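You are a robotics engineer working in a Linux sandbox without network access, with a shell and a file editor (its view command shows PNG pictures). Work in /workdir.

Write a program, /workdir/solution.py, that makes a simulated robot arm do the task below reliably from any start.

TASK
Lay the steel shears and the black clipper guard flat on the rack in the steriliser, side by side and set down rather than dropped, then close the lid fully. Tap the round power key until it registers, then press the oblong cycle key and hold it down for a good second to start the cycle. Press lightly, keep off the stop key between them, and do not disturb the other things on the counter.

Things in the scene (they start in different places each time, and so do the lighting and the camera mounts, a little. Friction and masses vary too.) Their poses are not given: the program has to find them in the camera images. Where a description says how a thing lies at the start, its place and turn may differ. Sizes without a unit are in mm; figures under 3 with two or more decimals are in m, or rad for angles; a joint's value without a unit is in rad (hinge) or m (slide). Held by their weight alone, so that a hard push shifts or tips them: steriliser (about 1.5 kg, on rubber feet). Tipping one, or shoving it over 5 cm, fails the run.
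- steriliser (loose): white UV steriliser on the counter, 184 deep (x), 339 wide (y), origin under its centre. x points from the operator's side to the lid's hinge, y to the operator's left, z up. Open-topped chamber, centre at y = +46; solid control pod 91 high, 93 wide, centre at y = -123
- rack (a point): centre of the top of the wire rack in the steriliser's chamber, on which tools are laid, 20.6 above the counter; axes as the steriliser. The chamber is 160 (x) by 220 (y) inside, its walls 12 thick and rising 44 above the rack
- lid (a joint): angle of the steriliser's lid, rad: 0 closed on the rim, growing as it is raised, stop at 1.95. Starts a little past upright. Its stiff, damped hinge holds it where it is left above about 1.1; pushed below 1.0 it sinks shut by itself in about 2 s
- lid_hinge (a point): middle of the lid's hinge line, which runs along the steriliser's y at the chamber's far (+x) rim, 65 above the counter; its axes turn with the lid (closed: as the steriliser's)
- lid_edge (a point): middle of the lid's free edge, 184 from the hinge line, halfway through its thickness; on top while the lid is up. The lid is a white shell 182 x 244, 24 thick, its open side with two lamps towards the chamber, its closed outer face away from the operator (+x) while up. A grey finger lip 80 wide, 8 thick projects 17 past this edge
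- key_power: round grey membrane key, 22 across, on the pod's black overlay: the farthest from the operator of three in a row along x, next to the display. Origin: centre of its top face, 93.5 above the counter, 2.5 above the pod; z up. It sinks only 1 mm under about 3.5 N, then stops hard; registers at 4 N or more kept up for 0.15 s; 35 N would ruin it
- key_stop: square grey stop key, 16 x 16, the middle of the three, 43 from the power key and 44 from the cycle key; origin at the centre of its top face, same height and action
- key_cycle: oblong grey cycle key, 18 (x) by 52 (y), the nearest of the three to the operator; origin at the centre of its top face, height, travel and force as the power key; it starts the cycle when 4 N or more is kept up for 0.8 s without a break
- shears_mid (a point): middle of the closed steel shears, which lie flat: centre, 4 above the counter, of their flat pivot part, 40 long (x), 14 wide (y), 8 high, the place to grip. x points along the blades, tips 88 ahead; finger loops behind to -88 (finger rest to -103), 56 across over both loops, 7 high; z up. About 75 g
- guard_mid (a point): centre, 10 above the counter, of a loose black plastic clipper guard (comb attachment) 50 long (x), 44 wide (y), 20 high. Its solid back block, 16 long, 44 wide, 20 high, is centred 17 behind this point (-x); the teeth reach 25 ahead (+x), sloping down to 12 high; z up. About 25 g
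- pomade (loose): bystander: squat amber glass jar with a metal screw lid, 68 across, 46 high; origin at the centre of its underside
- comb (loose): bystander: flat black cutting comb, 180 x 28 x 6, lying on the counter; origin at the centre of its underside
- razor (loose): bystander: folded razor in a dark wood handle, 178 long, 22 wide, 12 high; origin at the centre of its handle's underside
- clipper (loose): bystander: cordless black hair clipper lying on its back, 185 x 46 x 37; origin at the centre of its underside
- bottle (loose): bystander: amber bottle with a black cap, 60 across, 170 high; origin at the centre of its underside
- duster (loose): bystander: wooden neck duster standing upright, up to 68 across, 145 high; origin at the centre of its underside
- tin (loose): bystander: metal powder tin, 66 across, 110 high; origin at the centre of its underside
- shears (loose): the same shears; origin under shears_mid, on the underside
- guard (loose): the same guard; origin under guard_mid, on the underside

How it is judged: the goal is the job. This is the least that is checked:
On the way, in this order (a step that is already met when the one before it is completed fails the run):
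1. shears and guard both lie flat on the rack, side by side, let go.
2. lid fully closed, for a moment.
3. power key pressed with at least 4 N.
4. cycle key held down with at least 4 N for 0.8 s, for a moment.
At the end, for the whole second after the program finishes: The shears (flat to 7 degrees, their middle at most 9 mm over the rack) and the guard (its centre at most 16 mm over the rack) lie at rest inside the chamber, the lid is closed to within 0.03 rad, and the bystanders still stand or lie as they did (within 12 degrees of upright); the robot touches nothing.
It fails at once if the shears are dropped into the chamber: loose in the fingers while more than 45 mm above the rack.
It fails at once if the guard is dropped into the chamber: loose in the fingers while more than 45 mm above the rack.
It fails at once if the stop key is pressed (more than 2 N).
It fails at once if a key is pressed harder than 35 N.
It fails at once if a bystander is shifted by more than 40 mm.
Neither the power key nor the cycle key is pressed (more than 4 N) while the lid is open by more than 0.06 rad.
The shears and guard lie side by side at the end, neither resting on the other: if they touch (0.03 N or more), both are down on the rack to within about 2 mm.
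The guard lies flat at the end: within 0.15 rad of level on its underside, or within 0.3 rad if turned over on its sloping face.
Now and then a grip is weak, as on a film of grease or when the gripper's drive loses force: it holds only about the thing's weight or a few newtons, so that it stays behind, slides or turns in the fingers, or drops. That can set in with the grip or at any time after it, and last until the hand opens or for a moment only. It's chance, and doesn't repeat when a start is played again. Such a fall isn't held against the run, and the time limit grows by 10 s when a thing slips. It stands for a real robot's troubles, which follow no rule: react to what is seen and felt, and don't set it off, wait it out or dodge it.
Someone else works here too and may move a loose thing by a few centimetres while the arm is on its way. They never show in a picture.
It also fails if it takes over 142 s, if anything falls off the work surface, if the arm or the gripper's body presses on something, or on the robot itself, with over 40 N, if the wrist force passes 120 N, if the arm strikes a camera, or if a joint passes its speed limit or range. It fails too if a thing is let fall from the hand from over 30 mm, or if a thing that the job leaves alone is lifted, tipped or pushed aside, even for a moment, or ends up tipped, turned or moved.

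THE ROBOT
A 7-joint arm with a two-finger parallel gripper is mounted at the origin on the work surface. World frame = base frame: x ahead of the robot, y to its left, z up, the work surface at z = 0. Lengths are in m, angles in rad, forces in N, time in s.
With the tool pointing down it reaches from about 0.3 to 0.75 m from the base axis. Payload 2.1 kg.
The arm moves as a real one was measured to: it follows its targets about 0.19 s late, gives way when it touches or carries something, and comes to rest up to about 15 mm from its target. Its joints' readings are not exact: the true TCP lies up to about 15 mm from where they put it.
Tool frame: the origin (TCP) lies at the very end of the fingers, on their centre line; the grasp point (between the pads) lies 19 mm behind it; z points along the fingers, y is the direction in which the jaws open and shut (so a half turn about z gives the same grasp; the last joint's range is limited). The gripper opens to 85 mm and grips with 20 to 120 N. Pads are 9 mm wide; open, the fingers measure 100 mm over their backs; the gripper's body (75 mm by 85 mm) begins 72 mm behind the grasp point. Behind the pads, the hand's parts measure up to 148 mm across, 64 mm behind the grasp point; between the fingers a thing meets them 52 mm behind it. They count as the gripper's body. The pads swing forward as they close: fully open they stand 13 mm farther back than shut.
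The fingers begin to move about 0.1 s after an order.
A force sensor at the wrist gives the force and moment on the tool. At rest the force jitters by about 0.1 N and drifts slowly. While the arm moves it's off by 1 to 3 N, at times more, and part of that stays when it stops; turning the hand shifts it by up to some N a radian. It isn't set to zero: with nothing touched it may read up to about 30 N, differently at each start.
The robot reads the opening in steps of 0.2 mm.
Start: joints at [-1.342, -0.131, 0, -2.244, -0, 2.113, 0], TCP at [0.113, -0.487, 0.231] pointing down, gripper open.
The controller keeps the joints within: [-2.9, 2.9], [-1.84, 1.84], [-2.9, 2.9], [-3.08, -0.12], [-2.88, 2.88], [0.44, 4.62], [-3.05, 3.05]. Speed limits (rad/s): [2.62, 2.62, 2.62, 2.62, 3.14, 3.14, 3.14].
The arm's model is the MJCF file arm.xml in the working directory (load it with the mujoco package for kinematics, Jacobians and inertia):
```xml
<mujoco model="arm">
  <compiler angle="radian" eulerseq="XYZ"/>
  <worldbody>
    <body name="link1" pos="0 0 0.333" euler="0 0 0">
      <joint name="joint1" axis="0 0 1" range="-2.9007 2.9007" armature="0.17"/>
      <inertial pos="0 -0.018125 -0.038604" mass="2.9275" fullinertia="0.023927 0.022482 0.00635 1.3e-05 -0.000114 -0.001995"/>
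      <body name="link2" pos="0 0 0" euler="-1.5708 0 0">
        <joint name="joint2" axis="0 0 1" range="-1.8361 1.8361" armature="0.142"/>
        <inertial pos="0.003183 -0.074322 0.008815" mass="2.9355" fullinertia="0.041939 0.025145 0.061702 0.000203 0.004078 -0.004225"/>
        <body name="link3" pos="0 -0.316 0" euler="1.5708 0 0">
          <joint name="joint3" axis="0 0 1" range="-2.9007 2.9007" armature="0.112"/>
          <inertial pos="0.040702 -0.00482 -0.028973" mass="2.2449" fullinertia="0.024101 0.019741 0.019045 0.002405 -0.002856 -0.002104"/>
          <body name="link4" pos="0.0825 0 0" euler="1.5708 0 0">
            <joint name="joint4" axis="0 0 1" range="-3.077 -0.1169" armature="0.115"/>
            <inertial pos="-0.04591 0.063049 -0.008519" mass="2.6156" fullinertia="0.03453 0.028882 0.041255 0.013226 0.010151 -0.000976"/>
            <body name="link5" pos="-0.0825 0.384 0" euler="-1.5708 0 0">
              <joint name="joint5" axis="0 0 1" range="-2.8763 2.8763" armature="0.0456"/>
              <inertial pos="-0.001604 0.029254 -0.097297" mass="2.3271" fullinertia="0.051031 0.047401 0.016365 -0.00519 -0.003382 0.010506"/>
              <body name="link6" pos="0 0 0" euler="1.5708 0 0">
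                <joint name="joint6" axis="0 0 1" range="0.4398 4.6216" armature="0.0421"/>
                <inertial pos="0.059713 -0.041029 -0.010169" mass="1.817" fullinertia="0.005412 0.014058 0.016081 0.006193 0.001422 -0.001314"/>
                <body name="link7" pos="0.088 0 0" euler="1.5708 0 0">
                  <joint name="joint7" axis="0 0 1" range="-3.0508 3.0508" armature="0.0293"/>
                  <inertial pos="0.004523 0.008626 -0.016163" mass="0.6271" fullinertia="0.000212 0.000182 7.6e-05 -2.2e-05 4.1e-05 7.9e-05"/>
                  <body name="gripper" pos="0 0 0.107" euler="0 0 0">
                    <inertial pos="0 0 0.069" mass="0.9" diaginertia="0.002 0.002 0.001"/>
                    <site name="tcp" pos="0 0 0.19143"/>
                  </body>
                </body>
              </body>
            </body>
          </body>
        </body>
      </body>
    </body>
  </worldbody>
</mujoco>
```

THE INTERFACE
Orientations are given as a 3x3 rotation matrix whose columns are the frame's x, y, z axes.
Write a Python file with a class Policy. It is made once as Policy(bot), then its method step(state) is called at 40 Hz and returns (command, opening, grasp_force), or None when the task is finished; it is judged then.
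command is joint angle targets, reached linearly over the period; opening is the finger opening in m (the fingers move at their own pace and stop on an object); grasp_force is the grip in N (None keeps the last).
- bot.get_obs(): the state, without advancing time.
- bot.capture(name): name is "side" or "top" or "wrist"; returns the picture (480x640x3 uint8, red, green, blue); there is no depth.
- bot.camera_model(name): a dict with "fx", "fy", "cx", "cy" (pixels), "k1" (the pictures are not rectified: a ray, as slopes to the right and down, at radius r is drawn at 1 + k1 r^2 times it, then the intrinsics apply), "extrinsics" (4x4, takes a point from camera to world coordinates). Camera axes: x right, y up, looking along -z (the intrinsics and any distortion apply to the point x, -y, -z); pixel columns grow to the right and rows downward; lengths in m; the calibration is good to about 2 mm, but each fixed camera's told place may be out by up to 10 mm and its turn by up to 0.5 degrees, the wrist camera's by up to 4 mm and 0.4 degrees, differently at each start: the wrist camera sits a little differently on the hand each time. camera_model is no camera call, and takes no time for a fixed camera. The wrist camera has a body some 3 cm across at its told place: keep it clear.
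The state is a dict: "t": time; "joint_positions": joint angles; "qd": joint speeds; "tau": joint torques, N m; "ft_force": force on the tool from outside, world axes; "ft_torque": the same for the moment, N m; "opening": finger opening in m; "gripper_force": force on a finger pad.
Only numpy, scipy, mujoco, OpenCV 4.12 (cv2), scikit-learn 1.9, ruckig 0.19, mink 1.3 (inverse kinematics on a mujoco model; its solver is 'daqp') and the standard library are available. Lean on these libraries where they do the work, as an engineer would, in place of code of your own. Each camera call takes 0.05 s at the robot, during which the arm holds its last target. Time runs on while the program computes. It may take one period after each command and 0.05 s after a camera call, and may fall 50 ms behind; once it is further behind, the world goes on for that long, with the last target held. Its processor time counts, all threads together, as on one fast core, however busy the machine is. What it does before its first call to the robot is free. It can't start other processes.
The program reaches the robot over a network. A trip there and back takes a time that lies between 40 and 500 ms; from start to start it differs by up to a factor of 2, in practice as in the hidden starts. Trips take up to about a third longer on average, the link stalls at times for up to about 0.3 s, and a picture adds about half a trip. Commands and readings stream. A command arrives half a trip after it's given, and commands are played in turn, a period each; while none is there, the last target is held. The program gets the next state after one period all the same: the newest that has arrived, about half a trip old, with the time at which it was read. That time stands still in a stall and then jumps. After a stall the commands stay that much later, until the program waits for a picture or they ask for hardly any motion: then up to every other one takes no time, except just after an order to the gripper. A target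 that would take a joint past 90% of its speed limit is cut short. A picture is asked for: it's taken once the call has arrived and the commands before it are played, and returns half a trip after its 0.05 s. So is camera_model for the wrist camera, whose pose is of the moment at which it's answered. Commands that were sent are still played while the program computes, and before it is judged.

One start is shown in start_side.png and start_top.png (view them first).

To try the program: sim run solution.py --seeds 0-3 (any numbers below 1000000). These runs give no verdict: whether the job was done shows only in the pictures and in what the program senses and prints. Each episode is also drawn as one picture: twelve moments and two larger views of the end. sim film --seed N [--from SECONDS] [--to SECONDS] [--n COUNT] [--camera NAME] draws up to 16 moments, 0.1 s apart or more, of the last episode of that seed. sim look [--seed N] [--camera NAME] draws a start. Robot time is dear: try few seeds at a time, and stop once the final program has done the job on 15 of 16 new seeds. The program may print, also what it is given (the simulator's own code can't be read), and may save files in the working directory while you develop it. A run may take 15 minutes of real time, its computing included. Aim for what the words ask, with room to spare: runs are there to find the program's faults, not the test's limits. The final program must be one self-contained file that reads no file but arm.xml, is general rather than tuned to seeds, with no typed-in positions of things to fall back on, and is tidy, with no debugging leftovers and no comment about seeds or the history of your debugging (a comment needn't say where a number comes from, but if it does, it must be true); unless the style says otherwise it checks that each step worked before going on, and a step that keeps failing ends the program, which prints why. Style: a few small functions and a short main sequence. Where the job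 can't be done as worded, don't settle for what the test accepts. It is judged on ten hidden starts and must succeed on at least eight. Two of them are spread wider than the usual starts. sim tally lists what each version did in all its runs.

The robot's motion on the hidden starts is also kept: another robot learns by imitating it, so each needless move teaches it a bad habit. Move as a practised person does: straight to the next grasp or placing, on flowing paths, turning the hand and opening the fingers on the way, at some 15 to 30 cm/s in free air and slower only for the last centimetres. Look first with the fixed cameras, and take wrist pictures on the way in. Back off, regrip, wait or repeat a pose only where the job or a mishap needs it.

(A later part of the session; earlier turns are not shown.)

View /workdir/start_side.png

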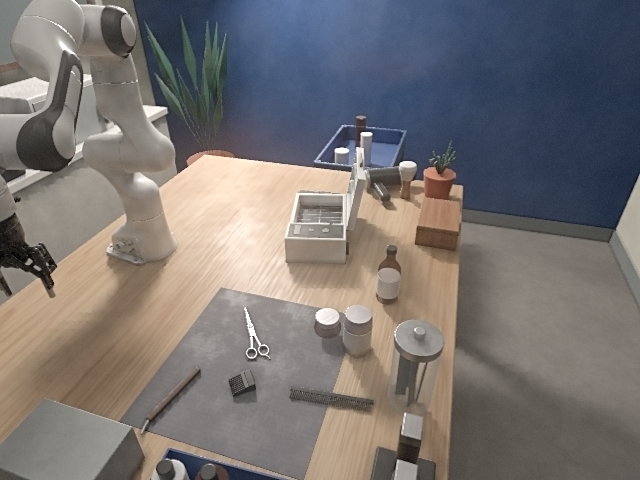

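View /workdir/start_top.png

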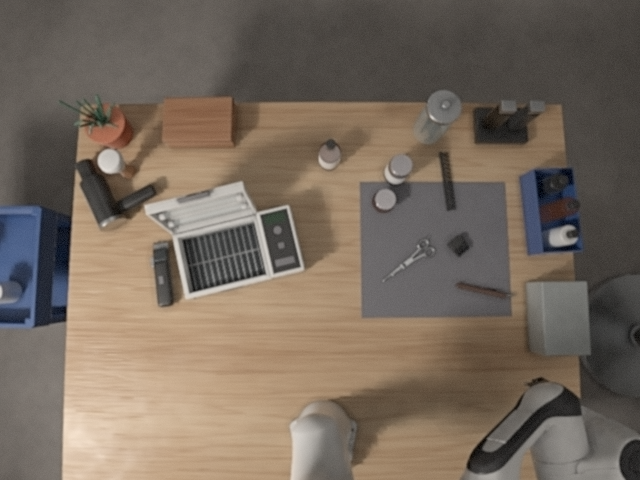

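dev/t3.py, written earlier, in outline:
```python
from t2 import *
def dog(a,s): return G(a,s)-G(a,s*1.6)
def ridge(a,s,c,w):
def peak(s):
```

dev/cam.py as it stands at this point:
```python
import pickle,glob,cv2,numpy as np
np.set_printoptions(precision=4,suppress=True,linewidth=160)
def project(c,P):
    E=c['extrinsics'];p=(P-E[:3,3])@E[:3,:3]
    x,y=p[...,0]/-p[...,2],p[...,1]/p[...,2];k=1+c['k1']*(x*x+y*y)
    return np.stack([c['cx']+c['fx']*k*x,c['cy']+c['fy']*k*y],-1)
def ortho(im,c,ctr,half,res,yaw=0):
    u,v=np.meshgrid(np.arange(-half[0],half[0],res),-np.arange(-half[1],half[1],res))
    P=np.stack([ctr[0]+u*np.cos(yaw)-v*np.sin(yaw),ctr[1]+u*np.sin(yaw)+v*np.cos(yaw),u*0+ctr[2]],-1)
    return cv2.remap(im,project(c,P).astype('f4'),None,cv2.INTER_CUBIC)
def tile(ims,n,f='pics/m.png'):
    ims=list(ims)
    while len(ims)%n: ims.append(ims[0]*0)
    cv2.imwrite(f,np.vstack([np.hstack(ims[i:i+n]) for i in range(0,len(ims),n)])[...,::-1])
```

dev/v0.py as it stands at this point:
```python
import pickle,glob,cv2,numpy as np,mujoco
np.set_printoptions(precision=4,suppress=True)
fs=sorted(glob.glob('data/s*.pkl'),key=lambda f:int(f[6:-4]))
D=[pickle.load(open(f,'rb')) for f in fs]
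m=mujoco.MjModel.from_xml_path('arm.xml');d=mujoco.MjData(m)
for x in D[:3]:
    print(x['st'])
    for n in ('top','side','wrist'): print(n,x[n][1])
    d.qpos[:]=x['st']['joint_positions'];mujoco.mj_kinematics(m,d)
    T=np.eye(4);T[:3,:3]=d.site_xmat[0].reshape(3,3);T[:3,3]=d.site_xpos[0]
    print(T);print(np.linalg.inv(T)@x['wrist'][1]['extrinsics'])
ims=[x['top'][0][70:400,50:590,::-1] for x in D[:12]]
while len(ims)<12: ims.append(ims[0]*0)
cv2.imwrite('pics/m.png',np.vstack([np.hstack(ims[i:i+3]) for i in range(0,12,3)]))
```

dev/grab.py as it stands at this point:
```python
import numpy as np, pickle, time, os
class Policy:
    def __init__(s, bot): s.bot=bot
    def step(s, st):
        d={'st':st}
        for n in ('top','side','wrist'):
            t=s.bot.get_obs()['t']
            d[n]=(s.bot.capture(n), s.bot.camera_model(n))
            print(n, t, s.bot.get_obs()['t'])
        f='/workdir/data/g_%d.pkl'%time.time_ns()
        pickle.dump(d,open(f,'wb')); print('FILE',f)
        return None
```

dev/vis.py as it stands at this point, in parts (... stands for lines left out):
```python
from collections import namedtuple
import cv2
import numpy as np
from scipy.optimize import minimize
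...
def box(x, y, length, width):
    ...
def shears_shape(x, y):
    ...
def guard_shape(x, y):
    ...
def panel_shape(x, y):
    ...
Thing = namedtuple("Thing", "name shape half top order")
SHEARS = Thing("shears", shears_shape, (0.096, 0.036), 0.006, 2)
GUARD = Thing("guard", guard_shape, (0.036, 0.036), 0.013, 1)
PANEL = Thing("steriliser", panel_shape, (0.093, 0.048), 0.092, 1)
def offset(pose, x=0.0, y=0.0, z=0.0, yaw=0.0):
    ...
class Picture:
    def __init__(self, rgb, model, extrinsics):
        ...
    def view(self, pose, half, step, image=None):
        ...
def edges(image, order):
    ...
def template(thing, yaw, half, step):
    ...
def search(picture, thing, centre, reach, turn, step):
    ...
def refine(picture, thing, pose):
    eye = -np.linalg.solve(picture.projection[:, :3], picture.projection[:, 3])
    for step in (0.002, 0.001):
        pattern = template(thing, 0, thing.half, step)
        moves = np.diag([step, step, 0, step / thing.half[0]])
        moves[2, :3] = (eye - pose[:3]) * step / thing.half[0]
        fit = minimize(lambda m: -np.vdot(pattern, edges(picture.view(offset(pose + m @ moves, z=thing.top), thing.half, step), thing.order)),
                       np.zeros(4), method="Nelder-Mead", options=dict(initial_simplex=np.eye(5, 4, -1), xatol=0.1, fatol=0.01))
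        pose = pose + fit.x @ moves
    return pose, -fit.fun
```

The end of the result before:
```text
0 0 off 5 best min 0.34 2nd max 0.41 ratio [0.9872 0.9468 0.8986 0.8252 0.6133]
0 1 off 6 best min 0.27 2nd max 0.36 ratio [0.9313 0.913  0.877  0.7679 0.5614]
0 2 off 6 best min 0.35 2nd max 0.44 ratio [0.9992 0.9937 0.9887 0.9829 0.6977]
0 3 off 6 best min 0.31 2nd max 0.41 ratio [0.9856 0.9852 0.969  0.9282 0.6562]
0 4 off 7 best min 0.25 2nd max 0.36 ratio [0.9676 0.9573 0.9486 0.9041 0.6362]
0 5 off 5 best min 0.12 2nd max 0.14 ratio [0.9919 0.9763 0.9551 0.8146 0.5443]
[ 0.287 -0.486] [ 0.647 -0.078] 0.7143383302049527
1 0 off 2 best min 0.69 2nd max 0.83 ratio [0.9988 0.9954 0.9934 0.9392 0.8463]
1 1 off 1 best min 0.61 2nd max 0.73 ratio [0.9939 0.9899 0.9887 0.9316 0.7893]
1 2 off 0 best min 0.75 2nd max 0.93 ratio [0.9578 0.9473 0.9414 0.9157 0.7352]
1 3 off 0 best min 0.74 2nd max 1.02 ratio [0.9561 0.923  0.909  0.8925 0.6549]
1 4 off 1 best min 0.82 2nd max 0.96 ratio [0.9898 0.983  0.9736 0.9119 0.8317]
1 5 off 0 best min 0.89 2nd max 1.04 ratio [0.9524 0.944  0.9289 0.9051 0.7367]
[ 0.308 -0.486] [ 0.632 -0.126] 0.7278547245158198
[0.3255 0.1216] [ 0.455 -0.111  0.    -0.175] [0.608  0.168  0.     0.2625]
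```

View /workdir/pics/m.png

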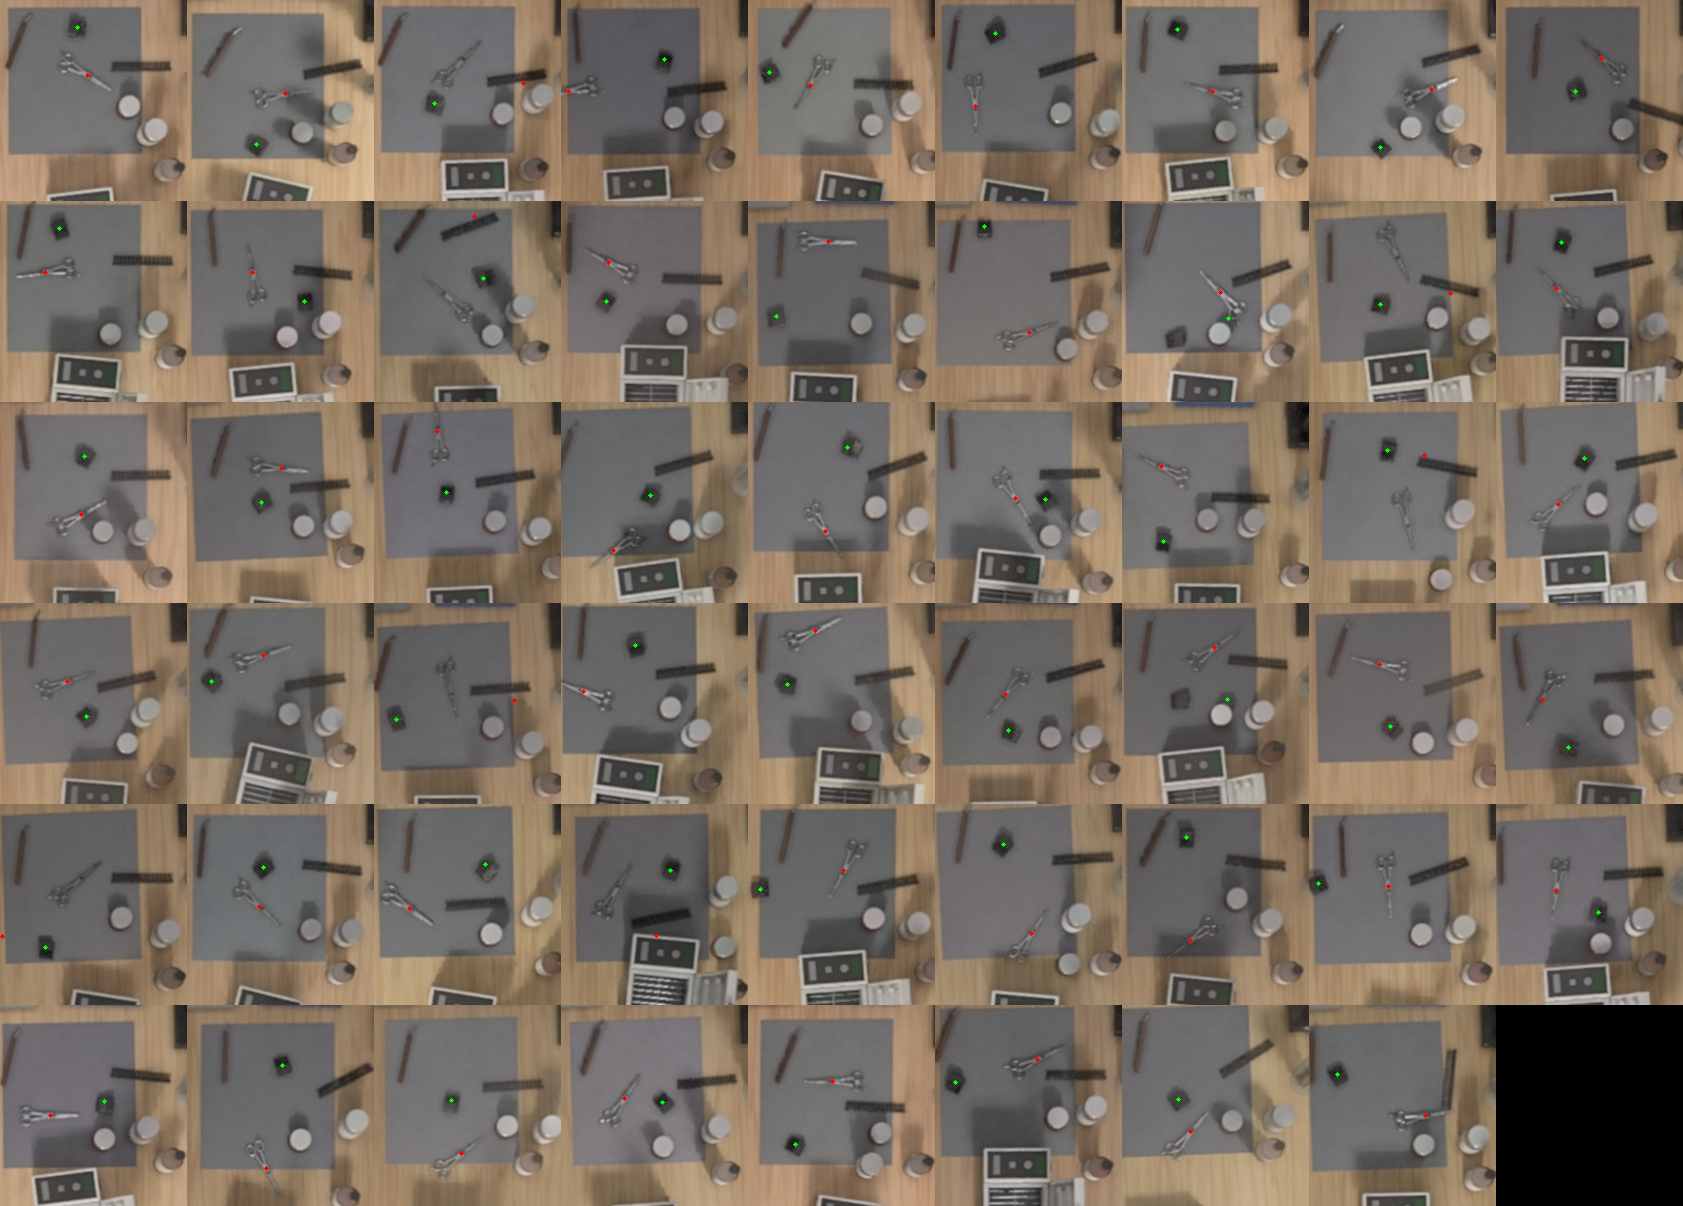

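```bash
cd /workdir; sed -i "s/('top','side','wrist')/('top','side')/" dev/grab.py; sim run dev/grab.py --seeds 20-49 > data/grab.log; grep -E "^seed [0-9]+:|FILE" data/grab.log| paste - - | awk '{gsub(":","",$2); print "mv",$NF,"data/s"$2".pkl"}' | sh; grep "top 0" data/grab.log | awk '{printf $3" "}'; tail -2 data/grab.log
cat > dev/t5.py <<'E'
from t3 import *
def job(f):
    d=pickle.load(open(f,'rb'));Ps=[Picture(d[n][0],d[n][1],d[n][1]['extrinsics']) for n in('top','side')];step=.003;P=Ps[0]
    pp,_=search(P,PANEL,(.5,0,0,0),(.27,.6),.7,.003)
    Y,X=np.mgrid[-200:201,-90:91]*step;X+=.5;cs,sn=np.cos(pp[3]),np.sin(pp[3]);lx,ly=cs*(X-pp[0])+sn*(Y-pp[1]),cs*(Y-pp[1])-sn*(X-pp[0])
    ok=(box(lx-.08,ly-.14,.38,.4)>0)&(np.hypot(X,Y)<.8)&(ly<.3);res=[]
    for th,turn in((SHEARS,3.14),(GUARD,1.57)):
        r=np.hypot(*th.half);n=round(r/step);yaws=np.arange(-turn,turn,.1);v,u=np.mgrid[-n:n+1,-n:n+1]*3.
        Ds=[th.shape(np.cos(y)*u+np.sin(y)*v,np.cos(y)*v-np.sin(y)*u) for y in yaws];Ts=[np.clip(-x/3,-.7,.7).astype('f4') for x in Ds];A=[]
        for P in Ps:
            I=P.view((.5,0,th.top,0),(.27+r,.6+r),step);F=feats(I,.1 if th is SHEARS else .4);Rg=ridge(I,.6,.01,.96);S=[];F3=feats(I,1.)[0]
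            for T,x in zip(Ts,Ds):
                t=feats(.03*T,.2);h=((x>7)&(x<18)).astype('f4');m=lambda a,b:cv2.matchTemplate(a,b,cv2.TM_CCORR);N=t[2].sum()
                S.append([m(Rg,dog(T,.6)/abs(dog(T,.6)).sum()),m(F[1],t[1]/N),m(F[2],t[2]/N-h/h.sum())] if th is SHEARS else [m(F[0],t[0]/N),m(F[1],t[1]/N),m(F3,t[0]/N)])
            A.append(np.array(S))
        o=[]
        for w in W:
            a,b=[np.tensordot(np.float32(w),S,(0,1)) for S in A];b=np.array([cv2.dilate(x,np.ones((13,13))) for x in b])
            for s in(a*ok,(a+b)/2*ok):o.append((*peak(s.max(0)),th.top,yaws[s.max((1,2)).argmax()]))
        res.append(o)
    return *res,np.vstack([np.hstack([P.view(res[0][-1][2:],(.11,.04),.001,P.rgb),P.view(res[1][7][2:],(.05,.04),.001,P.rgb)]) for P in Ps])
W=[(1,0,0),(0,1,0),(0,0,1),(.5,.5,0),(.5,0,.5),(0,.5,.5),(.33,.33,.33)]
if __name__=='__main__':
    R=Pool(4).map(job,sorted(glob.glob('data/s*.pkl')))
    for k in(0,1):
        A=np.array([r[k] for r in R]);med=np.median(A[:,1::2,2:4],1)
        for i in range(A.shape[1]):print(k,W[i//2],i%2,'off',(np.linalg.norm(A[:,i,2:4]-med,axis=1)>.02).sum(),'best min',A[:,i,0].min().round(2),'2nd max',A[:,i,1].max().round(2),'ratio',np.sort(A[:,i,1]/A[:,i,0])[::-1][[0,1,2,5,12]])
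    tile([r[2] for r in R],6)
E
python dev/t5.py
```

View /workdir/pics/m.png

```text
0.575 0.3083 0.4 0.4083 0.525 0.35 0.425 0.3083 0.5333 0.35 0.3833 0.3167 0.4917 0.3417 0.4 0.575 0.3333 0.35 0.4417 0.4083 0.375 0.3333 0.4333 0.2833 0.375 0.325 0.3417 0.525 0.4417 0.5417     FILE /workdir/data/g_1799218500266222738.pkl
30 run
0 (1, 0, 0) 0 off 2 best min 0.28 2nd max 0.34 ratio [0.9965 0.9533 0.9154 0.7777 0.6281]
0 (1, 0, 0) 1 off 0 best min 0.39 2nd max 0.36 ratio [0.8299 0.7519 0.651  0.5717 0.4923]
0 (0, 1, 0) 0 off 35 best min 0.5 2nd max 0.56 ratio [0.9987 0.9968 0.9961 0.9909 0.9822]
0 (0, 1, 0) 1 off 12 best min 0.5 2nd max 0.55 ratio [0.9978 0.9939 0.9901 0.9798 0.9676]
0 (0, 0, 1) 0 off 27 best min 0.29 2nd max 0.36 ratio [0.9938 0.9915 0.9901 0.9818 0.963 ]
0 (0, 0, 1) 1 off 23 best min 0.27 2nd max 0.34 ratio [0.9985 0.9931 0.9905 0.9862 0.961 ]
0 (0.5, 0.5, 0) 0 off 7 best min 0.34 2nd max 0.4 ratio [0.9949 0.973  0.9662 0.9485 0.8288]
0 (0.5, 0.5, 0) 1 off 0 best min 0.41 2nd max 0.4 ratio [0.92   0.7964 0.7805 0.7069 0.6484]
0 (0.5, 0, 0.5) 0 off 1 best min 0.25 2nd max 0.29 ratio [0.9008 0.8888 0.8707 0.8033 0.664 ]
0 (0.5, 0, 0.5) 1 off 0 best min 0.33 2nd max 0.29 ratio [0.7418 0.7265 0.6786 0.651  0.5922]
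0 (0, 0.5, 0.5) 0 off 28 best min 0.36 2nd max 0.42 ratio [0.9985 0.9983 0.9974 0.9927 0.9795]
0 (0, 0.5, 0.5) 1 off 7 best min 0.37 2nd max 0.39 ratio [0.9941 0.9904 0.9812 0.9712 0.9368]
0 (0.33, 0.33, 0.33) 0 off 3 best min 0.28 2nd max 0.33 ratio [0.9816 0.9766 0.964  0.8891 0.8203]
0 (0.33, 0.33, 0.33) 1 off 0 best min 0.36 2nd max 0.33 ratio [0.8433 0.7948 0.7402 0.7352 0.6797]
1 (1, 0, 0) 0 off 3 best min 0.55 2nd max 0.68 ratio [0.9788 0.945  0.9432 0.9221 0.8225]
1 (1, 0, 0) 1 off 0 best min 0.56 2nd max 0.62 ratio [0.9809 0.9654 0.9205 0.8311 0.8099]
1 (0, 1, 0) 0 off 3 best min 0.47 2nd max 0.56 ratio [0.9414 0.9289 0.9265 0.8527 0.7823]
1 (0, 1, 0) 1 off 0 best min 0.42 2nd max 0.51 ratio [0.9637 0.9436 0.8479 0.8413 0.7603]
1 (0, 0, 1) 0 off 4 best min 0.36 2nd max 0.52 ratio [0.9969 0.9896 0.9502 0.8829 0.7964]
1 (0, 0, 1) 1 off 0 best min 0.4 2nd max 0.45 ratio [0.9831 0.9025 0.8764 0.7592 0.7173]
1 (0.5, 0.5, 0) 0 off 1 best min 0.49 2nd max 0.61 ratio [0.9793 0.9382 0.9274 0.8868 0.8052]
1 (0.5, 0.5, 0) 1 off 0 best min 0.48 2nd max 0.53 ratio [0.9389 0.8827 0.8824 0.8196 0.7464]
1 (0.5, 0, 0.5) 0 off 3 best min 0.46 2nd max 0.6 ratio [0.9545 0.9453 0.9446 0.9187 0.8217]
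1 (0.5, 0, 0.5) 1 off 0 best min 0.5 2nd max 0.53 ratio [0.9479 0.9414 0.8917 0.7932 0.7686]
1 (0, 0.5, 0.5) 0 off 2 best min 0.38 2nd max 0.51 ratio [0.9559 0.9403 0.9284 0.8799 0.7694]
1 (0, 0.5, 0.5) 1 off 1 best min 0.41 2nd max 0.44 ratio [0.9245 0.8955 0.8574 0.7482 0.6851]
1 (0.33, 0.33, 0.33) 0 off 1 best min 0.43 2nd max 0.56 ratio [0.9995 0.9409 0.9226 0.9174 0.7998]
1 (0.33, 0.33, 0.33) 1 off 0 best min 0.46 2nd max 0.49 ratio [0.9282 0.9091 0.871  0.7882 0.732 ]
```

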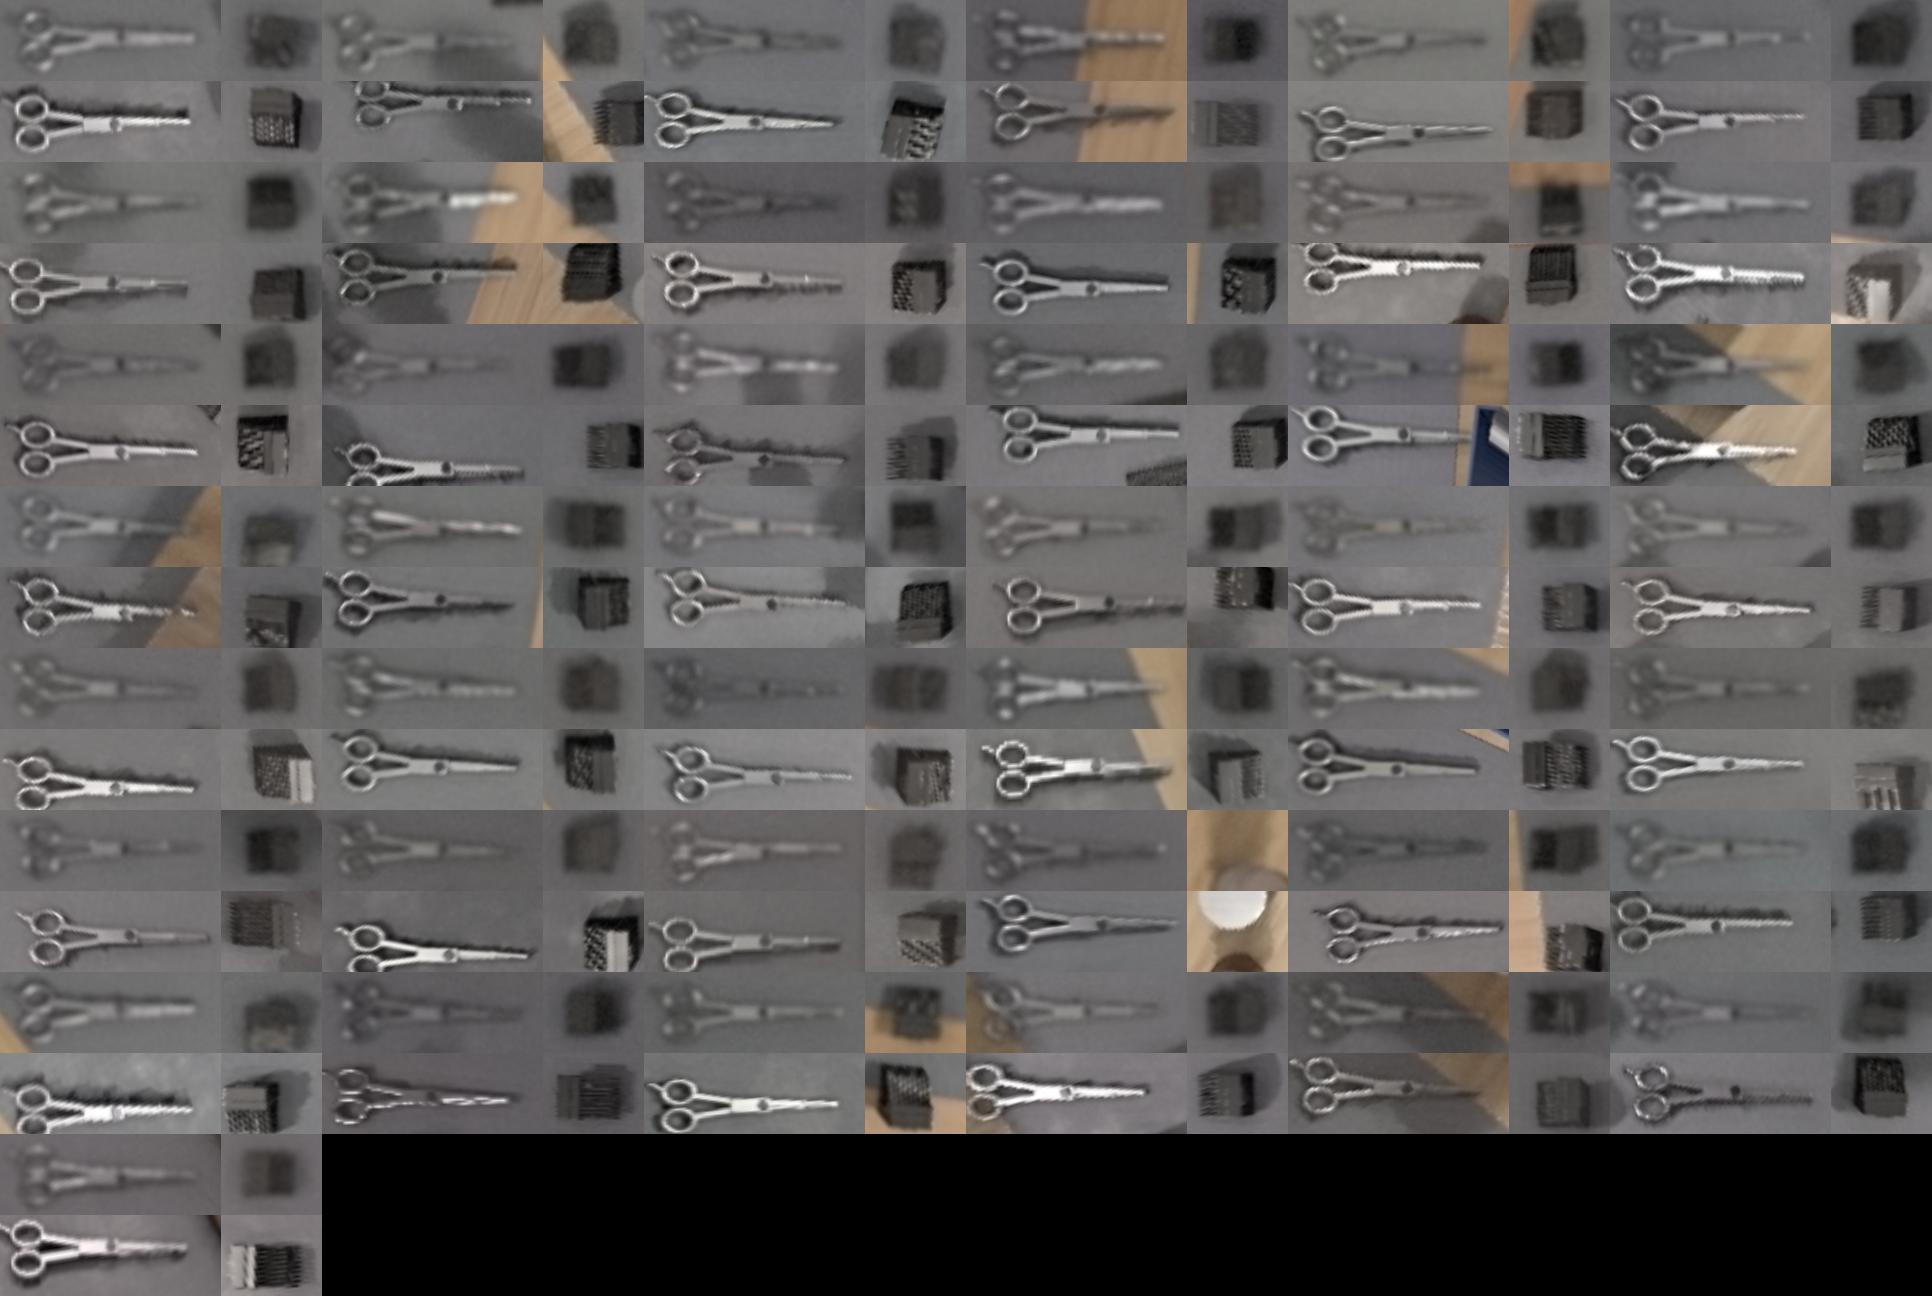

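```bash
cd /workdir; cat > solution.py <<'E'
"""Load the shears and the clipper guard into the steriliser, close its lid and start the cycle.

A pose is (x, y, z, yaw); a thing's z is that of the surface it stands on. Shapes are in mm, all
else in m, rad, N and s. Functions that move the arm are generators of commands.
"""
from collections import deque, namedtuple

import cv2
import mink
import mujoco
import numpy as np
from scipy.optimize import minimize

cv2.setNumThreads(1)

PERIOD = 0.025
TRIES = 4
FAST, NEAR, TURN_RATE = 0.27, 0.16, 1.7
TRAVEL_Z, HOVER_Z = 0.195, 0.125

# Places in the steriliser's frame.
POD_Y, CHAMBER_Y = -0.123, 0.046
RACK_Z, KEY_Z = 0.0206, 0.0935
POWER_X, STOP_X, CYCLE_X = 0.030, -0.013, -0.057
HINGE_X, HINGE_Z = 0.092, 0.065


class Mishap(Exception):
    """A step went wrong and may be tried again."""


class Failure(Exception):
    """The job cannot go on."""


def offset(pose, x=0.0, y=0.0, z=0.0, yaw=0.0):
    """World pose of a place given in the frame of `pose`."""
    c, s = np.cos(pose[3]), np.sin(pose[3])
    return np.add(pose[:4], [c * x - s * y, s * x + c * y, z, yaw])


def relative(pose, frame):
    """The inverse of offset: `pose` in the given frame."""
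    return offset((0, 0, 0, -frame[3]), *np.subtract(pose[:3], frame[:3]), pose[3])


def wrap(angle, centre, period=2 * np.pi):
    return (angle - centre + period / 2) % period + centre - period / 2


# ---------------------------------------------------------------- seeing

def box(x, y, length, width):
    """Signed distance from a rectangle. As in all shapes, it is negative on the bright side."""
    return np.maximum(abs(x) - length / 2, abs(y) - width / 2)


def shears_shape(x, y):
    pivot = np.maximum(box(x, y, 40, 14), 5.3 - np.hypot(x - 12, y))
    loops = abs(np.hypot(0.8 * (x + 72), abs(y) - 14.6) - 11.5) - 2.1
    shanks = box(x + 39, abs(y) + 0.185 * x, 42, 6.5)
    return np.min([pivot, loops, shanks, box(x - 38, y, 40, 10), box(x - 70, y, 36, 6)], axis=0)


def guard_shape(x, y):
    return -box(x, y, 50, 44)


def panel_shape(x, y):
    return np.min([-box(x, y, 168, 77), box(x - 1000 * CYCLE_X, y, 18, 52),
                   box(x - 1000 * STOP_X, y, 16, 16), np.hypot(x - 1000 * POWER_X, y) - 11], axis=0)


def blur(image, sigma):
    return cv2.GaussianBlur(image, (0, 0), sigma)


def ridges(image):
    """Thin bright lines, whatever their contrast."""
    band = blur(image, 0.6) - blur(image, 1.0)
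    return (band / np.sqrt(blur(band * band, 2.5) + 1e-4))[..., None]


def edges(image):
    """Edge directions, both with and without regard to which side is brighter."""
    image = blur(image, 0.7)
    size, angle = cv2.cartToPolar(cv2.Sobel(image, -1, 1, 0), cv2.Sobel(image, -1, 0, 1))
    size /= np.sqrt(2 * size * size + 0.3)
    return cv2.merge([*cv2.polarToCart(size, angle), *cv2.polarToCart(size, 2 * angle)])


# half: half size of its template; top: height of its outline; sure: least score in a close view.
Thing = namedtuple("Thing", "name shape feature half top sure")
SHEARS = Thing("shears", shears_shape, ridges, (0.096, 0.036), 0.006, 0.35)
GUARD = Thing("guard", guard_shape, edges, (0.036, 0.036), 0.011, 0.35)
PANEL = Thing("control panel", panel_shape, edges, (0.093, 0.048), 0.092, 0.3)


def grid(half, step):
    nx, ny = np.round(np.divide(half, step)).astype(int)
    return np.meshgrid(np.arange(-nx, nx + 1) * step, np.arange(-ny, ny + 1) * step)


class Picture:
    def __init__(self, rgb, model):
        K = np.array([[model["fx"], 0, model["cx"]], [0, model["fy"], model["cy"]], [0, 0, 1]])
        self.rgb = cv2.undistort(rgb, K, np.array([model["k1"], 0, 0, 0]))
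        self.eye = model["extrinsics"][:3, 3]
        self.projection = K @ np.diag([1, -1, -1]) @ np.linalg.inv(model["extrinsics"])[:3]

    def colour(self, pose, half, step):
        """The level plane around `pose` as seen from straight above, `step` to a pixel."""
        nx, ny = np.round(np.divide(half, step)).astype(int)
        c, s = step * np.cos(pose[3]), step * np.sin(pose[3])
        x, y, z, _ = offset(pose, -nx * step, -ny * step)
        plane = np.array([[c, -s, x], [s, c, y], [0, 0, z], [0, 0, 1]])
        return cv2.warpPerspective(self.rgb, self.projection @ plane, (2 * nx + 1, 2 * ny + 1), None,
                                   cv2.INTER_LINEAR | cv2.WARP_INVERSE_MAP, cv2.BORDER_REPLICATE)

    def light(self, pose, half, step):
        return np.log(cv2.cvtColor(self.colour(pose, half, step), cv2.COLOR_RGB2GRAY) + np.float32(10))


def template(thing, yaw, half, step):
    u, v = np.float32(grid(half, step)) * 1000
    c, s = float(np.cos(yaw)), float(np.sin(yaw))
    drawn = np.clip(-thing.shape(c * u + s * v, c * v - s * u) / (1000 * step), -0.7, 0.7)
    pattern = thing.feature(0.002 * drawn)
    return pattern / np.linalg.norm(pattern, axis=2).sum()


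def search(pictures, thing, centre, reach, turn, allowed=True, step=0.003):
    """Best template match within `reach` and `turn` of `centre`, placed by the first picture.

    Further pictures add their votes, with some slack for the cameras' calibration errors.
    """
    radius = np.hypot(*thing.half)
    fields = [thing.feature(p.light(offset(centre, z=thing.top), np.add(reach, radius), step))
              for p in pictures]
    matches = []
    for yaw in np.linspace(-turn, turn, 1 + 2 * round(turn / 0.09)):
        pattern = template(thing, yaw, (radius, radius), step)
        first, *others = [cv2.matchTemplate(field, pattern, cv2.TM_CCORR) for field in fields]
        votes = allowed * (first + sum(cv2.dilate(other, np.ones((17, 17))) for other in others))
        _, score, _, (u, v) = cv2.minMaxLoc(votes)
        matches.append((score, (u - votes.shape[1] // 2) * step, (v - votes.shape[0] // 2) * step, 0, yaw))
    return offset(centre, *max(matches)[1:])


def refine(picture, thing, pose):
    """Fine pose and its score. The apparent size gives the height, except of the small guard."""
    for step in (0.003, 0.0015):
        pattern = template(thing, 0, thing.half, step)
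        moves = np.diag([step, step, 0, step / thing.half[0]])
        if thing is not GUARD:
            moves[2, :3] = (picture.eye - offset(pose, z=thing.top)[:3]) * step / thing.half[0]

        def misfit(move):
            view = picture.light(offset(pose + move @ moves, z=thing.top), thing.half, step)
            return -np.sum(pattern * thing.feature(view))

        fit = minimize(misfit, np.zeros(4), method="Nelder-Mead",
                       options={"initial_simplex": np.eye(5, 4, -1), "xatol": 0.1, "maxfev": 120})
        pose = pose + fit.x @ moves
    return pose, -fit.fun


def teeth(picture, guard):
    """How strongly the front half of a supposed guard is striped along its length."""
    view = picture.light(offset(guard, 0.012, z=0.015), (0.009, 0.018), 0.0007)
    return abs(np.diff(view, axis=0)).mean() - abs(np.diff(view, axis=1)).mean()


def locate(picture, thing, guess, reach=0.075, turn=np.pi):
    """Pose of a thing near `guess` in a wrist picture."""
    pose, score = refine(picture, thing, search([picture], thing, guess, (reach, reach), turn))
    if thing is GUARD:
        pose = max((offset(pose, yaw=k * np.pi / 2) for k in range(4)), key=lambda p: teeth(picture, p))
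    if score < thing.sure or (thing is GUARD and teeth(picture, pose) < 0.03):
        raise Mishap(f"cannot see the {thing.name}")
    return pose


def locate_steriliser(picture, guess):
    return offset(locate(picture, PANEL, offset(guess, y=POD_Y), turn=0.3), y=-POD_Y)


def survey(bot):
    """Rough poses of the steriliser and the two tools, from the fixed cameras."""
    top, side = [Picture(bot.capture(name), bot.camera_model(name)) for name in ("top", "side")]
    centre, reach = (0.5, 0, 0, 0), (0.27, 0.6)  # the arm's workspace
    steriliser = offset(search([top], PANEL, centre, reach, 0.8), y=-POD_Y)
    x, y = grid(reach, 0.003)
    x, y, c, s = x + centre[0] - steriliser[0], y - steriliser[1], np.cos(steriliser[3]), np.sin(steriliser[3])
    free = box(c * x + s * y - 0.08, c * y - s * x - 0.02, 0.38, 0.4) > 0
    grey = cv2.cvtColor(blur(top.colour(centre, reach, 0.003), 1), cv2.COLOR_RGB2HSV)[..., 1] < 65
    return (steriliser, search([top, side], SHEARS, centre, reach, np.pi, free),
            search([top, side], GUARD, centre, reach, np.pi / 4, free & grey))


# ---------------------------------------------------------------- moving

class Arm:
    """Follows straight legs, rounded into one another by a moving average.

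    Its goals are poses with a fifth number, the fingers' forward tilt from straight down.
    """
    SMOOTHING = np.hanning(22)[1:-1] / np.hanning(22).sum()
    # Lag, gains and joint friction of the arm's controller, which the commands make up for.
    LEAD = 0.14
    JOINT_GAINS = np.diag([40, 30, 50, 25, 35, 25, 10])
    TOOL_GAINS = np.diag([300, 300, 300, 12, 12, 12])
    FRICTION = np.array([0.5, 0.75, 0.0, 0.8, 0.0, 0.75, 0.35])

    def __init__(self, bot):
        model = mujoco.MjModel.from_xml_path("arm.xml")
        self.bot, self.state = bot, bot.get_obs()
        self.sensed = mink.Configuration(model)
        self.planned = mink.Configuration(model, self.state["joint_positions"])
        self.reach = mink.FrameTask("tcp", "site", 1.0, 0.5)
        self.posture = mink.PostureTask(model, [0, 0, 0.05, 0, 0, 0, 0])
        self.posture.set_target_from_configuration(self.planned)
        self.camera = bot.camera_model("wrist")
        self.mount = np.linalg.inv(self.frame()) @ self.camera["extrinsics"]
        self.home = self.pose()
        self.goal = np.append(self.home, 0)
        self.trail = deque([self.goal] * len(self.SMOOTHING), len(self.SMOOTHING))
        self.trim = np.zeros(3)
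        self.opening, self.held_width = 0.085, 0.0

    def frame(self):
        self.sensed.update(self.state["joint_positions"])
        return self.sensed.get_transform_frame_to_world("tcp", "site").as_matrix()

    def pose(self):
        frame = self.frame()
        return np.append(frame[:3, 3], np.arctan2(frame[1, 0], frame[0, 0]))

    def command(self):
        if self.state["opening"] < self.held_width - 0.007:
            self.held_width = 0.0
            raise Mishap("the fingers are empty")
        self.trail.append(self.goal)
        *place, yaw, tilt = self.SMOOTHING @ self.trail
        rotation = mink.SO3.from_rpy_radians(np.pi, -tilt, yaw)
        self.reach.set_target(mink.SE3.from_rotation_and_translation(rotation, place + self.trim))
        rates = mink.solve_ik(self.planned, [self.reach, self.posture], PERIOD, "daqp", damping=1e-4)
        self.planned.integrate_inplace(rates, PERIOD)
        jacobian = self.planned.get_frame_jacobian("tcp", "site")
        stiffness = self.JOINT_GAINS + jacobian.T @ self.TOOL_GAINS @ jacobian
        drag = np.linalg.solve(stiffness, self.FRICTION * np.tanh(rates / 0.01))
        return self.planned.q + self.LEAD * rates + drag, self.opening, 50.0

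    def go(self, pose, speed=FAST, tilt=0.0):
        leg = np.append(pose, tilt) - self.goal
        duration = max(np.linalg.norm(leg[:3]) / speed, abs(leg[3:]).max() / TURN_RATE)
        for self.goal in np.linspace(self.goal, self.goal + leg, int(duration / PERIOD) + 2)[1:]:
            self.trim *= 1 - 0.1 * speed
            yield self.command()

    def wait(self, duration):
        for _ in range(round(duration / PERIOD)):
            yield self.command()

    def rise(self, z):
        yield from self.go(above(self.goal, max(z, self.goal[2])))

    def look(self):
        """Come to rest and take a wrist picture."""
        yield from self.wait(0.6)
        rgb = self.bot.capture("wrist")
        self.state = self.bot.get_obs()
        return Picture(rgb, {**self.camera, "extrinsics": self.frame() @ self.mount})

    def creep(self, speed):
        """One period of slow descent, trimming away the hand's sideways error."""
        error = self.goal[:3] - self.pose()[:3]
        if abs(error[2]) < 0.015:
            self.trim[:2] += 0.9 * PERIOD * np.clip(error[:2], -0.005, 0.005)
        self.goal = self.goal - [0, 0, speed * PERIOD, 0, 0]
        return self.command()

    def touch(self, pose, speed, force):
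        """Come down on a surface expected at `pose`. Returns the force sensor's reading in free air."""
        yield from self.go(offset(pose, z=0.008), NEAR)
        readings = [self.state["ft_force"][2]]
        while readings[-1] < np.median(readings) + force:
            if self.goal[2] < pose[2] - 0.03:
                raise Mishap("felt no surface where one should be")
            yield self.creep(speed)
            readings.append(self.state["ft_force"][2])
        self.goal = self.SMOOTHING @ self.trail
        self.trail.extend([self.goal] * len(self.trail))
        return np.median(readings)


def above(pose, z):
    return np.array([pose[0], pose[1], z, pose[3]])


# ---------------------------------------------------------------- the job

def grasp_pose(tool, pose):
    """Jaws across the shears' pivot or the guard's back block, with the camera on the robot's side."""
    grasp = offset(pose, x=-0.014 if tool is GUARD else 0.0)
    grasp[3] = wrap(grasp[3], -0.1, np.pi)
    return grasp


def pick(arm, tool, guess):
    """Take a close look, grip the tool and lift it. Returns the hand's pose in the tool's frame."""
    width = 0.014 if tool is SHEARS else 0.044
    arm.opening = width + 0.024
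    hover = grasp_pose(tool, guess) if tool is SHEARS else np.append(guess[:3], 0.0)
    yield from arm.go(offset(hover, -0.02, z=HOVER_Z))
    pose = locate((yield from arm.look()), tool, guess)
    grasp = grasp_pose(tool, pose)
    grasp[3] = wrap(grasp[3], hover[3], np.pi)
    yield from arm.go(offset(grasp, z=0.06), NEAR)
    yield from arm.touch(offset(grasp, z=-0.002 if tool is SHEARS else -0.008), 0.014, 3.0)
    pose[2] = arm.pose()[2] + (0.002 if tool is SHEARS else 0.008)
    yield from arm.go(above(grasp, pose[2] + (0.001 if tool is SHEARS else 0.002)), NEAR)
    yield from arm.wait(0.25)
    arm.opening, arm.held_width = 0.0, width
    yield from arm.wait(0.4)
    grip = relative(above(arm.pose(), arm.goal[2]), pose)
    yield from arm.rise(HOVER_Z)
    return grip, pose[2]


def place(arm, tool, grip, steriliser, blades):
    """Carry the tool to the chamber and set it down."""
    yaw = np.pi / 2 if tool is SHEARS else 0.0
    x = -0.034 if tool is SHEARS else 0.026
    view = above(offset(steriliser, x, -0.03 if tool is SHEARS else 0.02, yaw=yaw), TRAVEL_Z)
    yield from arm.go(above(0.8 * arm.goal[:4] + 0.2 * view, TRAVEL_Z))
    yield from arm.go(view)
    steriliser = locate_steriliser((yield from arm.look()), steriliser)
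    turn = wrap(yaw, yaw - grip[3], np.pi)
    spot = offset(offset(steriliser, x, CHAMBER_Y + 0.03 * blades, RACK_Z, turn), 0.0075 if tool is SHEARS else 0.0)
    hand = offset(spot, *grip)
    hand[3] = wrap(hand[3], view[3])
    yield from arm.go(offset(hand, z=0.095), NEAR)
    yield from arm.touch(hand, 0.014, 3.0)
    yield from arm.go(above(hand, arm.pose()[2]), NEAR)
    yield from arm.wait(0.15)
    arm.opening, arm.held_width = arm.held_width + 0.018, 0.0
    yield from arm.wait(0.3)
    yield from arm.rise(0.15)
    return steriliser, np.sin(turn)


def lid_hook(steriliser, angle, tilt):
    """Pose in which the shut fingers reach just over the lid's outer edge, beside its lip."""
    x = HINGE_X - 0.184 * np.cos(angle) + 0.024 * np.sin(angle) + 0.025 * np.sin(tilt) + 0.005
    z = HINGE_Z + 0.184 * np.sin(angle) + 0.024 * np.cos(angle) - 0.025 * np.cos(tilt)
    return offset(steriliser, x, -0.025, z)


def close_lid(arm, steriliser):
    tilt = 0.35
    arm.opening = 0.0
    behind = lid_hook(steriliser, 2.05, tilt)
    yield from arm.go(offset(steriliser, 0.06, 0.0, 0.3), tilt=tilt / 2)
    yield from arm.go(above(behind, steriliser[2] + 0.29), tilt=tilt)
    for angle in np.linspace(2.05, 0.85, 13):
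        yield from arm.go(lid_hook(steriliser, angle, tilt), NEAR, tilt)
    yield from arm.go(offset(steriliser, 0.0, POD_Y, 0.21))
    yield from arm.go(offset(steriliser, 0.02, POD_Y, 0.18), NEAR)
    return locate_steriliser((yield from arm.look()), steriliser)


def press(arm, steriliser, key_x, duration):
    key = offset(steriliser, key_x, POD_Y, KEY_Z)
    yield from arm.go(offset(key, z=0.025), NEAR)
    free = yield from arm.touch(key, 0.008, 4.0)
    since = arm.state["t"]
    while arm.state["t"] < since + duration:
        yield arm.command()
    yield from arm.go(offset(key, z=0.025), NEAR)


def job(arm):
    steriliser, shears, guard = survey(arm.bot)
    grip, guard[2] = yield from pick(arm, SHEARS, shears)
    steriliser, blades = yield from place(arm, SHEARS, grip, steriliser, 0)
    grip, _ = yield from pick(arm, GUARD, guard)
    steriliser, _ = yield from place(arm, GUARD, grip, steriliser, blades)
    yield from arm.look()
    steriliser = yield from close_lid(arm, steriliser)
    yield from press(arm, steriliser, POWER_X, 0.1)
    yield from arm.look()
    yield from press(arm, steriliser, CYCLE_X, 1.0)
    yield from arm.rise(0.16)
    yield from arm.look()


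class Policy:
    def __init__(self, bot):
        self.arm = Arm(bot)
        self.commands = job(self.arm)

    def step(self, state):
        self.arm.state = state
        try:
            return next(self.commands, None)
        except (Mishap, Failure) as reason:
            print(f"Stopped: {reason}")
            return None
E
cat > dev/tail.py <<'E'

import pickle as _pk, time as _tm, traceback as _tb
np.set_printoptions(precision=4,suppress=True,linewidth=150)
_L={'log':[],'pics':[],'loc':[]};_A=[]
def _p(*a): print('%.1f'%_A[0].state['t'],*a)
_pi=Picture.__init__
def _pi2(s,rgb,m): _L['pics'].append((rgb,m,len(_L['log'])));s.k=len(_L['pics'])-1;_pi(s,rgb,m)
Picture.__init__=_pi2
_rf=refine
def refine(p,t,q):
    r=_rf(p,t,q);_p('see',t.name[:7],r[0],'%.2f'%r[1]);_L['loc'].append((p.k,t.name,*r));return r
_to=Arm.touch
def _to2(s,pose,*a,**k):
    r=yield from _to(s,pose,*a,**k);_p('touch err',((s.pose()-pose)*1e3).round(1));return r
Arm.touch=_to2
_P=Policy
class Policy(_P):
    def step(s,st):
        if not _A:_A.append(s.arm)
        try:r=_P.step(s,st)
        except Exception: print(_tb.format_exc());r=None
        if r is not None:_L['log'].append((s.arm.SMOOTHING@s.arm.trail,r[0],st,s.arm.planned.q.copy(),r[1]))
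        if len(_L['log'])==1 or not hasattr(s,'f'): s.f='/workdir/data/r_%d.pkl'%_tm.time_ns();print('FILE',s.f)
        if r is None:_pk.dump(_L,open(s.f,'wb'))
        return r
E
cat > dev/run.sh <<'E'
cd /workdir; cat solution.py dev/tail.py $2 > dev/logged.py; sim run dev/logged.py --seeds $1 > data/last.log; cat data/last.log >> data/all.log
awk '/^seed [0-9]+:/{s=$2;gsub(":","",s)} /FILE/{print "mv",$2,"data/r"s".pkl 2>/dev/null"}' data/last.log | sh; grep -v FILE data/last.log
E
cat > dev/t6.py <<'E'
import sys;sys.path.insert(0,'.')
from cam import *
from solution import *
from multiprocessing import Pool
import time
class B:
    def __init__(s,d):s.d=d
    def capture(s,n):return s.d[n][0]
    def camera_model(s,n):return s.d[n][1]
def one(f):
    d=pickle.load(open(f,'rb'))
    if 'pics' in d:d={'top':d['pics'][0][:2],'side':d['pics'][1][:2]}
    t=time.process_time();st,a,b=survey(B(d));t=time.process_time()-t;P=Picture(*d['top'])
    return t,np.hstack([P.colour(offset(st,y=POD_Y,z=.092),(.1,.045),.0015),P.colour(offset(a,z=.006),(.11,.045),.0015),P.colour(offset(b,z=.01),(.045,.045),.0015)])
if __name__=='__main__':
    R=Pool(4).map(one,sorted(glob.glob(sys.argv[1])));print(np.mean([r[0] for r in R]));tile([r[1] for r in R],5)
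E
python dev/t6.py 'data/s*.pkl'; sh dev/run.sh 0-1
```

View /workdir/pics/m.png

```text
0.7734074786046511
seed 0: ran (48.92 s, 1.22 s of it while the program computed)
  peaks (forces smoothed over 0.04 s; joint_speed as a share of its limit): {'wrist_N': 16.92, 'joint_speed': 0.47}
  printed:
    5.3 see shears [ 0.5355 -0.3559  0.0099  0.5399] 0.94
    7.0 touch err [-3.1  2.  -0.4  3.9]
    11.2 see control [ 0.5149  0.0375  0.0113 -0.1194] 0.65
    13.3 touch err [-6.  -2.  -4.3 -1.6]
    18.1 see guard [ 0.5141 -0.4847  0.0095  3.2133] 0.65
    19.9 touch err [-2.7  4.8  1.4  4.8]
    24.9 see control [ 0.5194  0.0352  0.0129 -0.1247] 0.89
    27.7 touch err [-1.7 -0.5 -2.8 -1. ]
    35.4 see control [ 0.5185  0.0437  0.0149 -0.1039] 0.78
    39.3 touch err [ 0.  -1.4 -8.  13.6]
    44.8 touch err [-0.7  1.1 -9.2  2.5]
seed 1: ran (9.9 s, 0.88 s of it while the program computed)
  peaks (forces smoothed over 0.04 s; joint_speed as a share of its limit): {'wrist_N': 19.26, 'joint_speed': 0.26}
  printed:
    5.4 see shears [ 0.5807 -0.3206  0.0096 -0.1592] 0.85
    7.0 touch err [-5.3  0.1  7.   2.2]
    Stopped: the fingers are empty
seed 0 drawn, picture: /workdir/pics/film_48_0.png
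seed 1 drawn, picture: /workdir/pics/film_48_1.png
2 run
```

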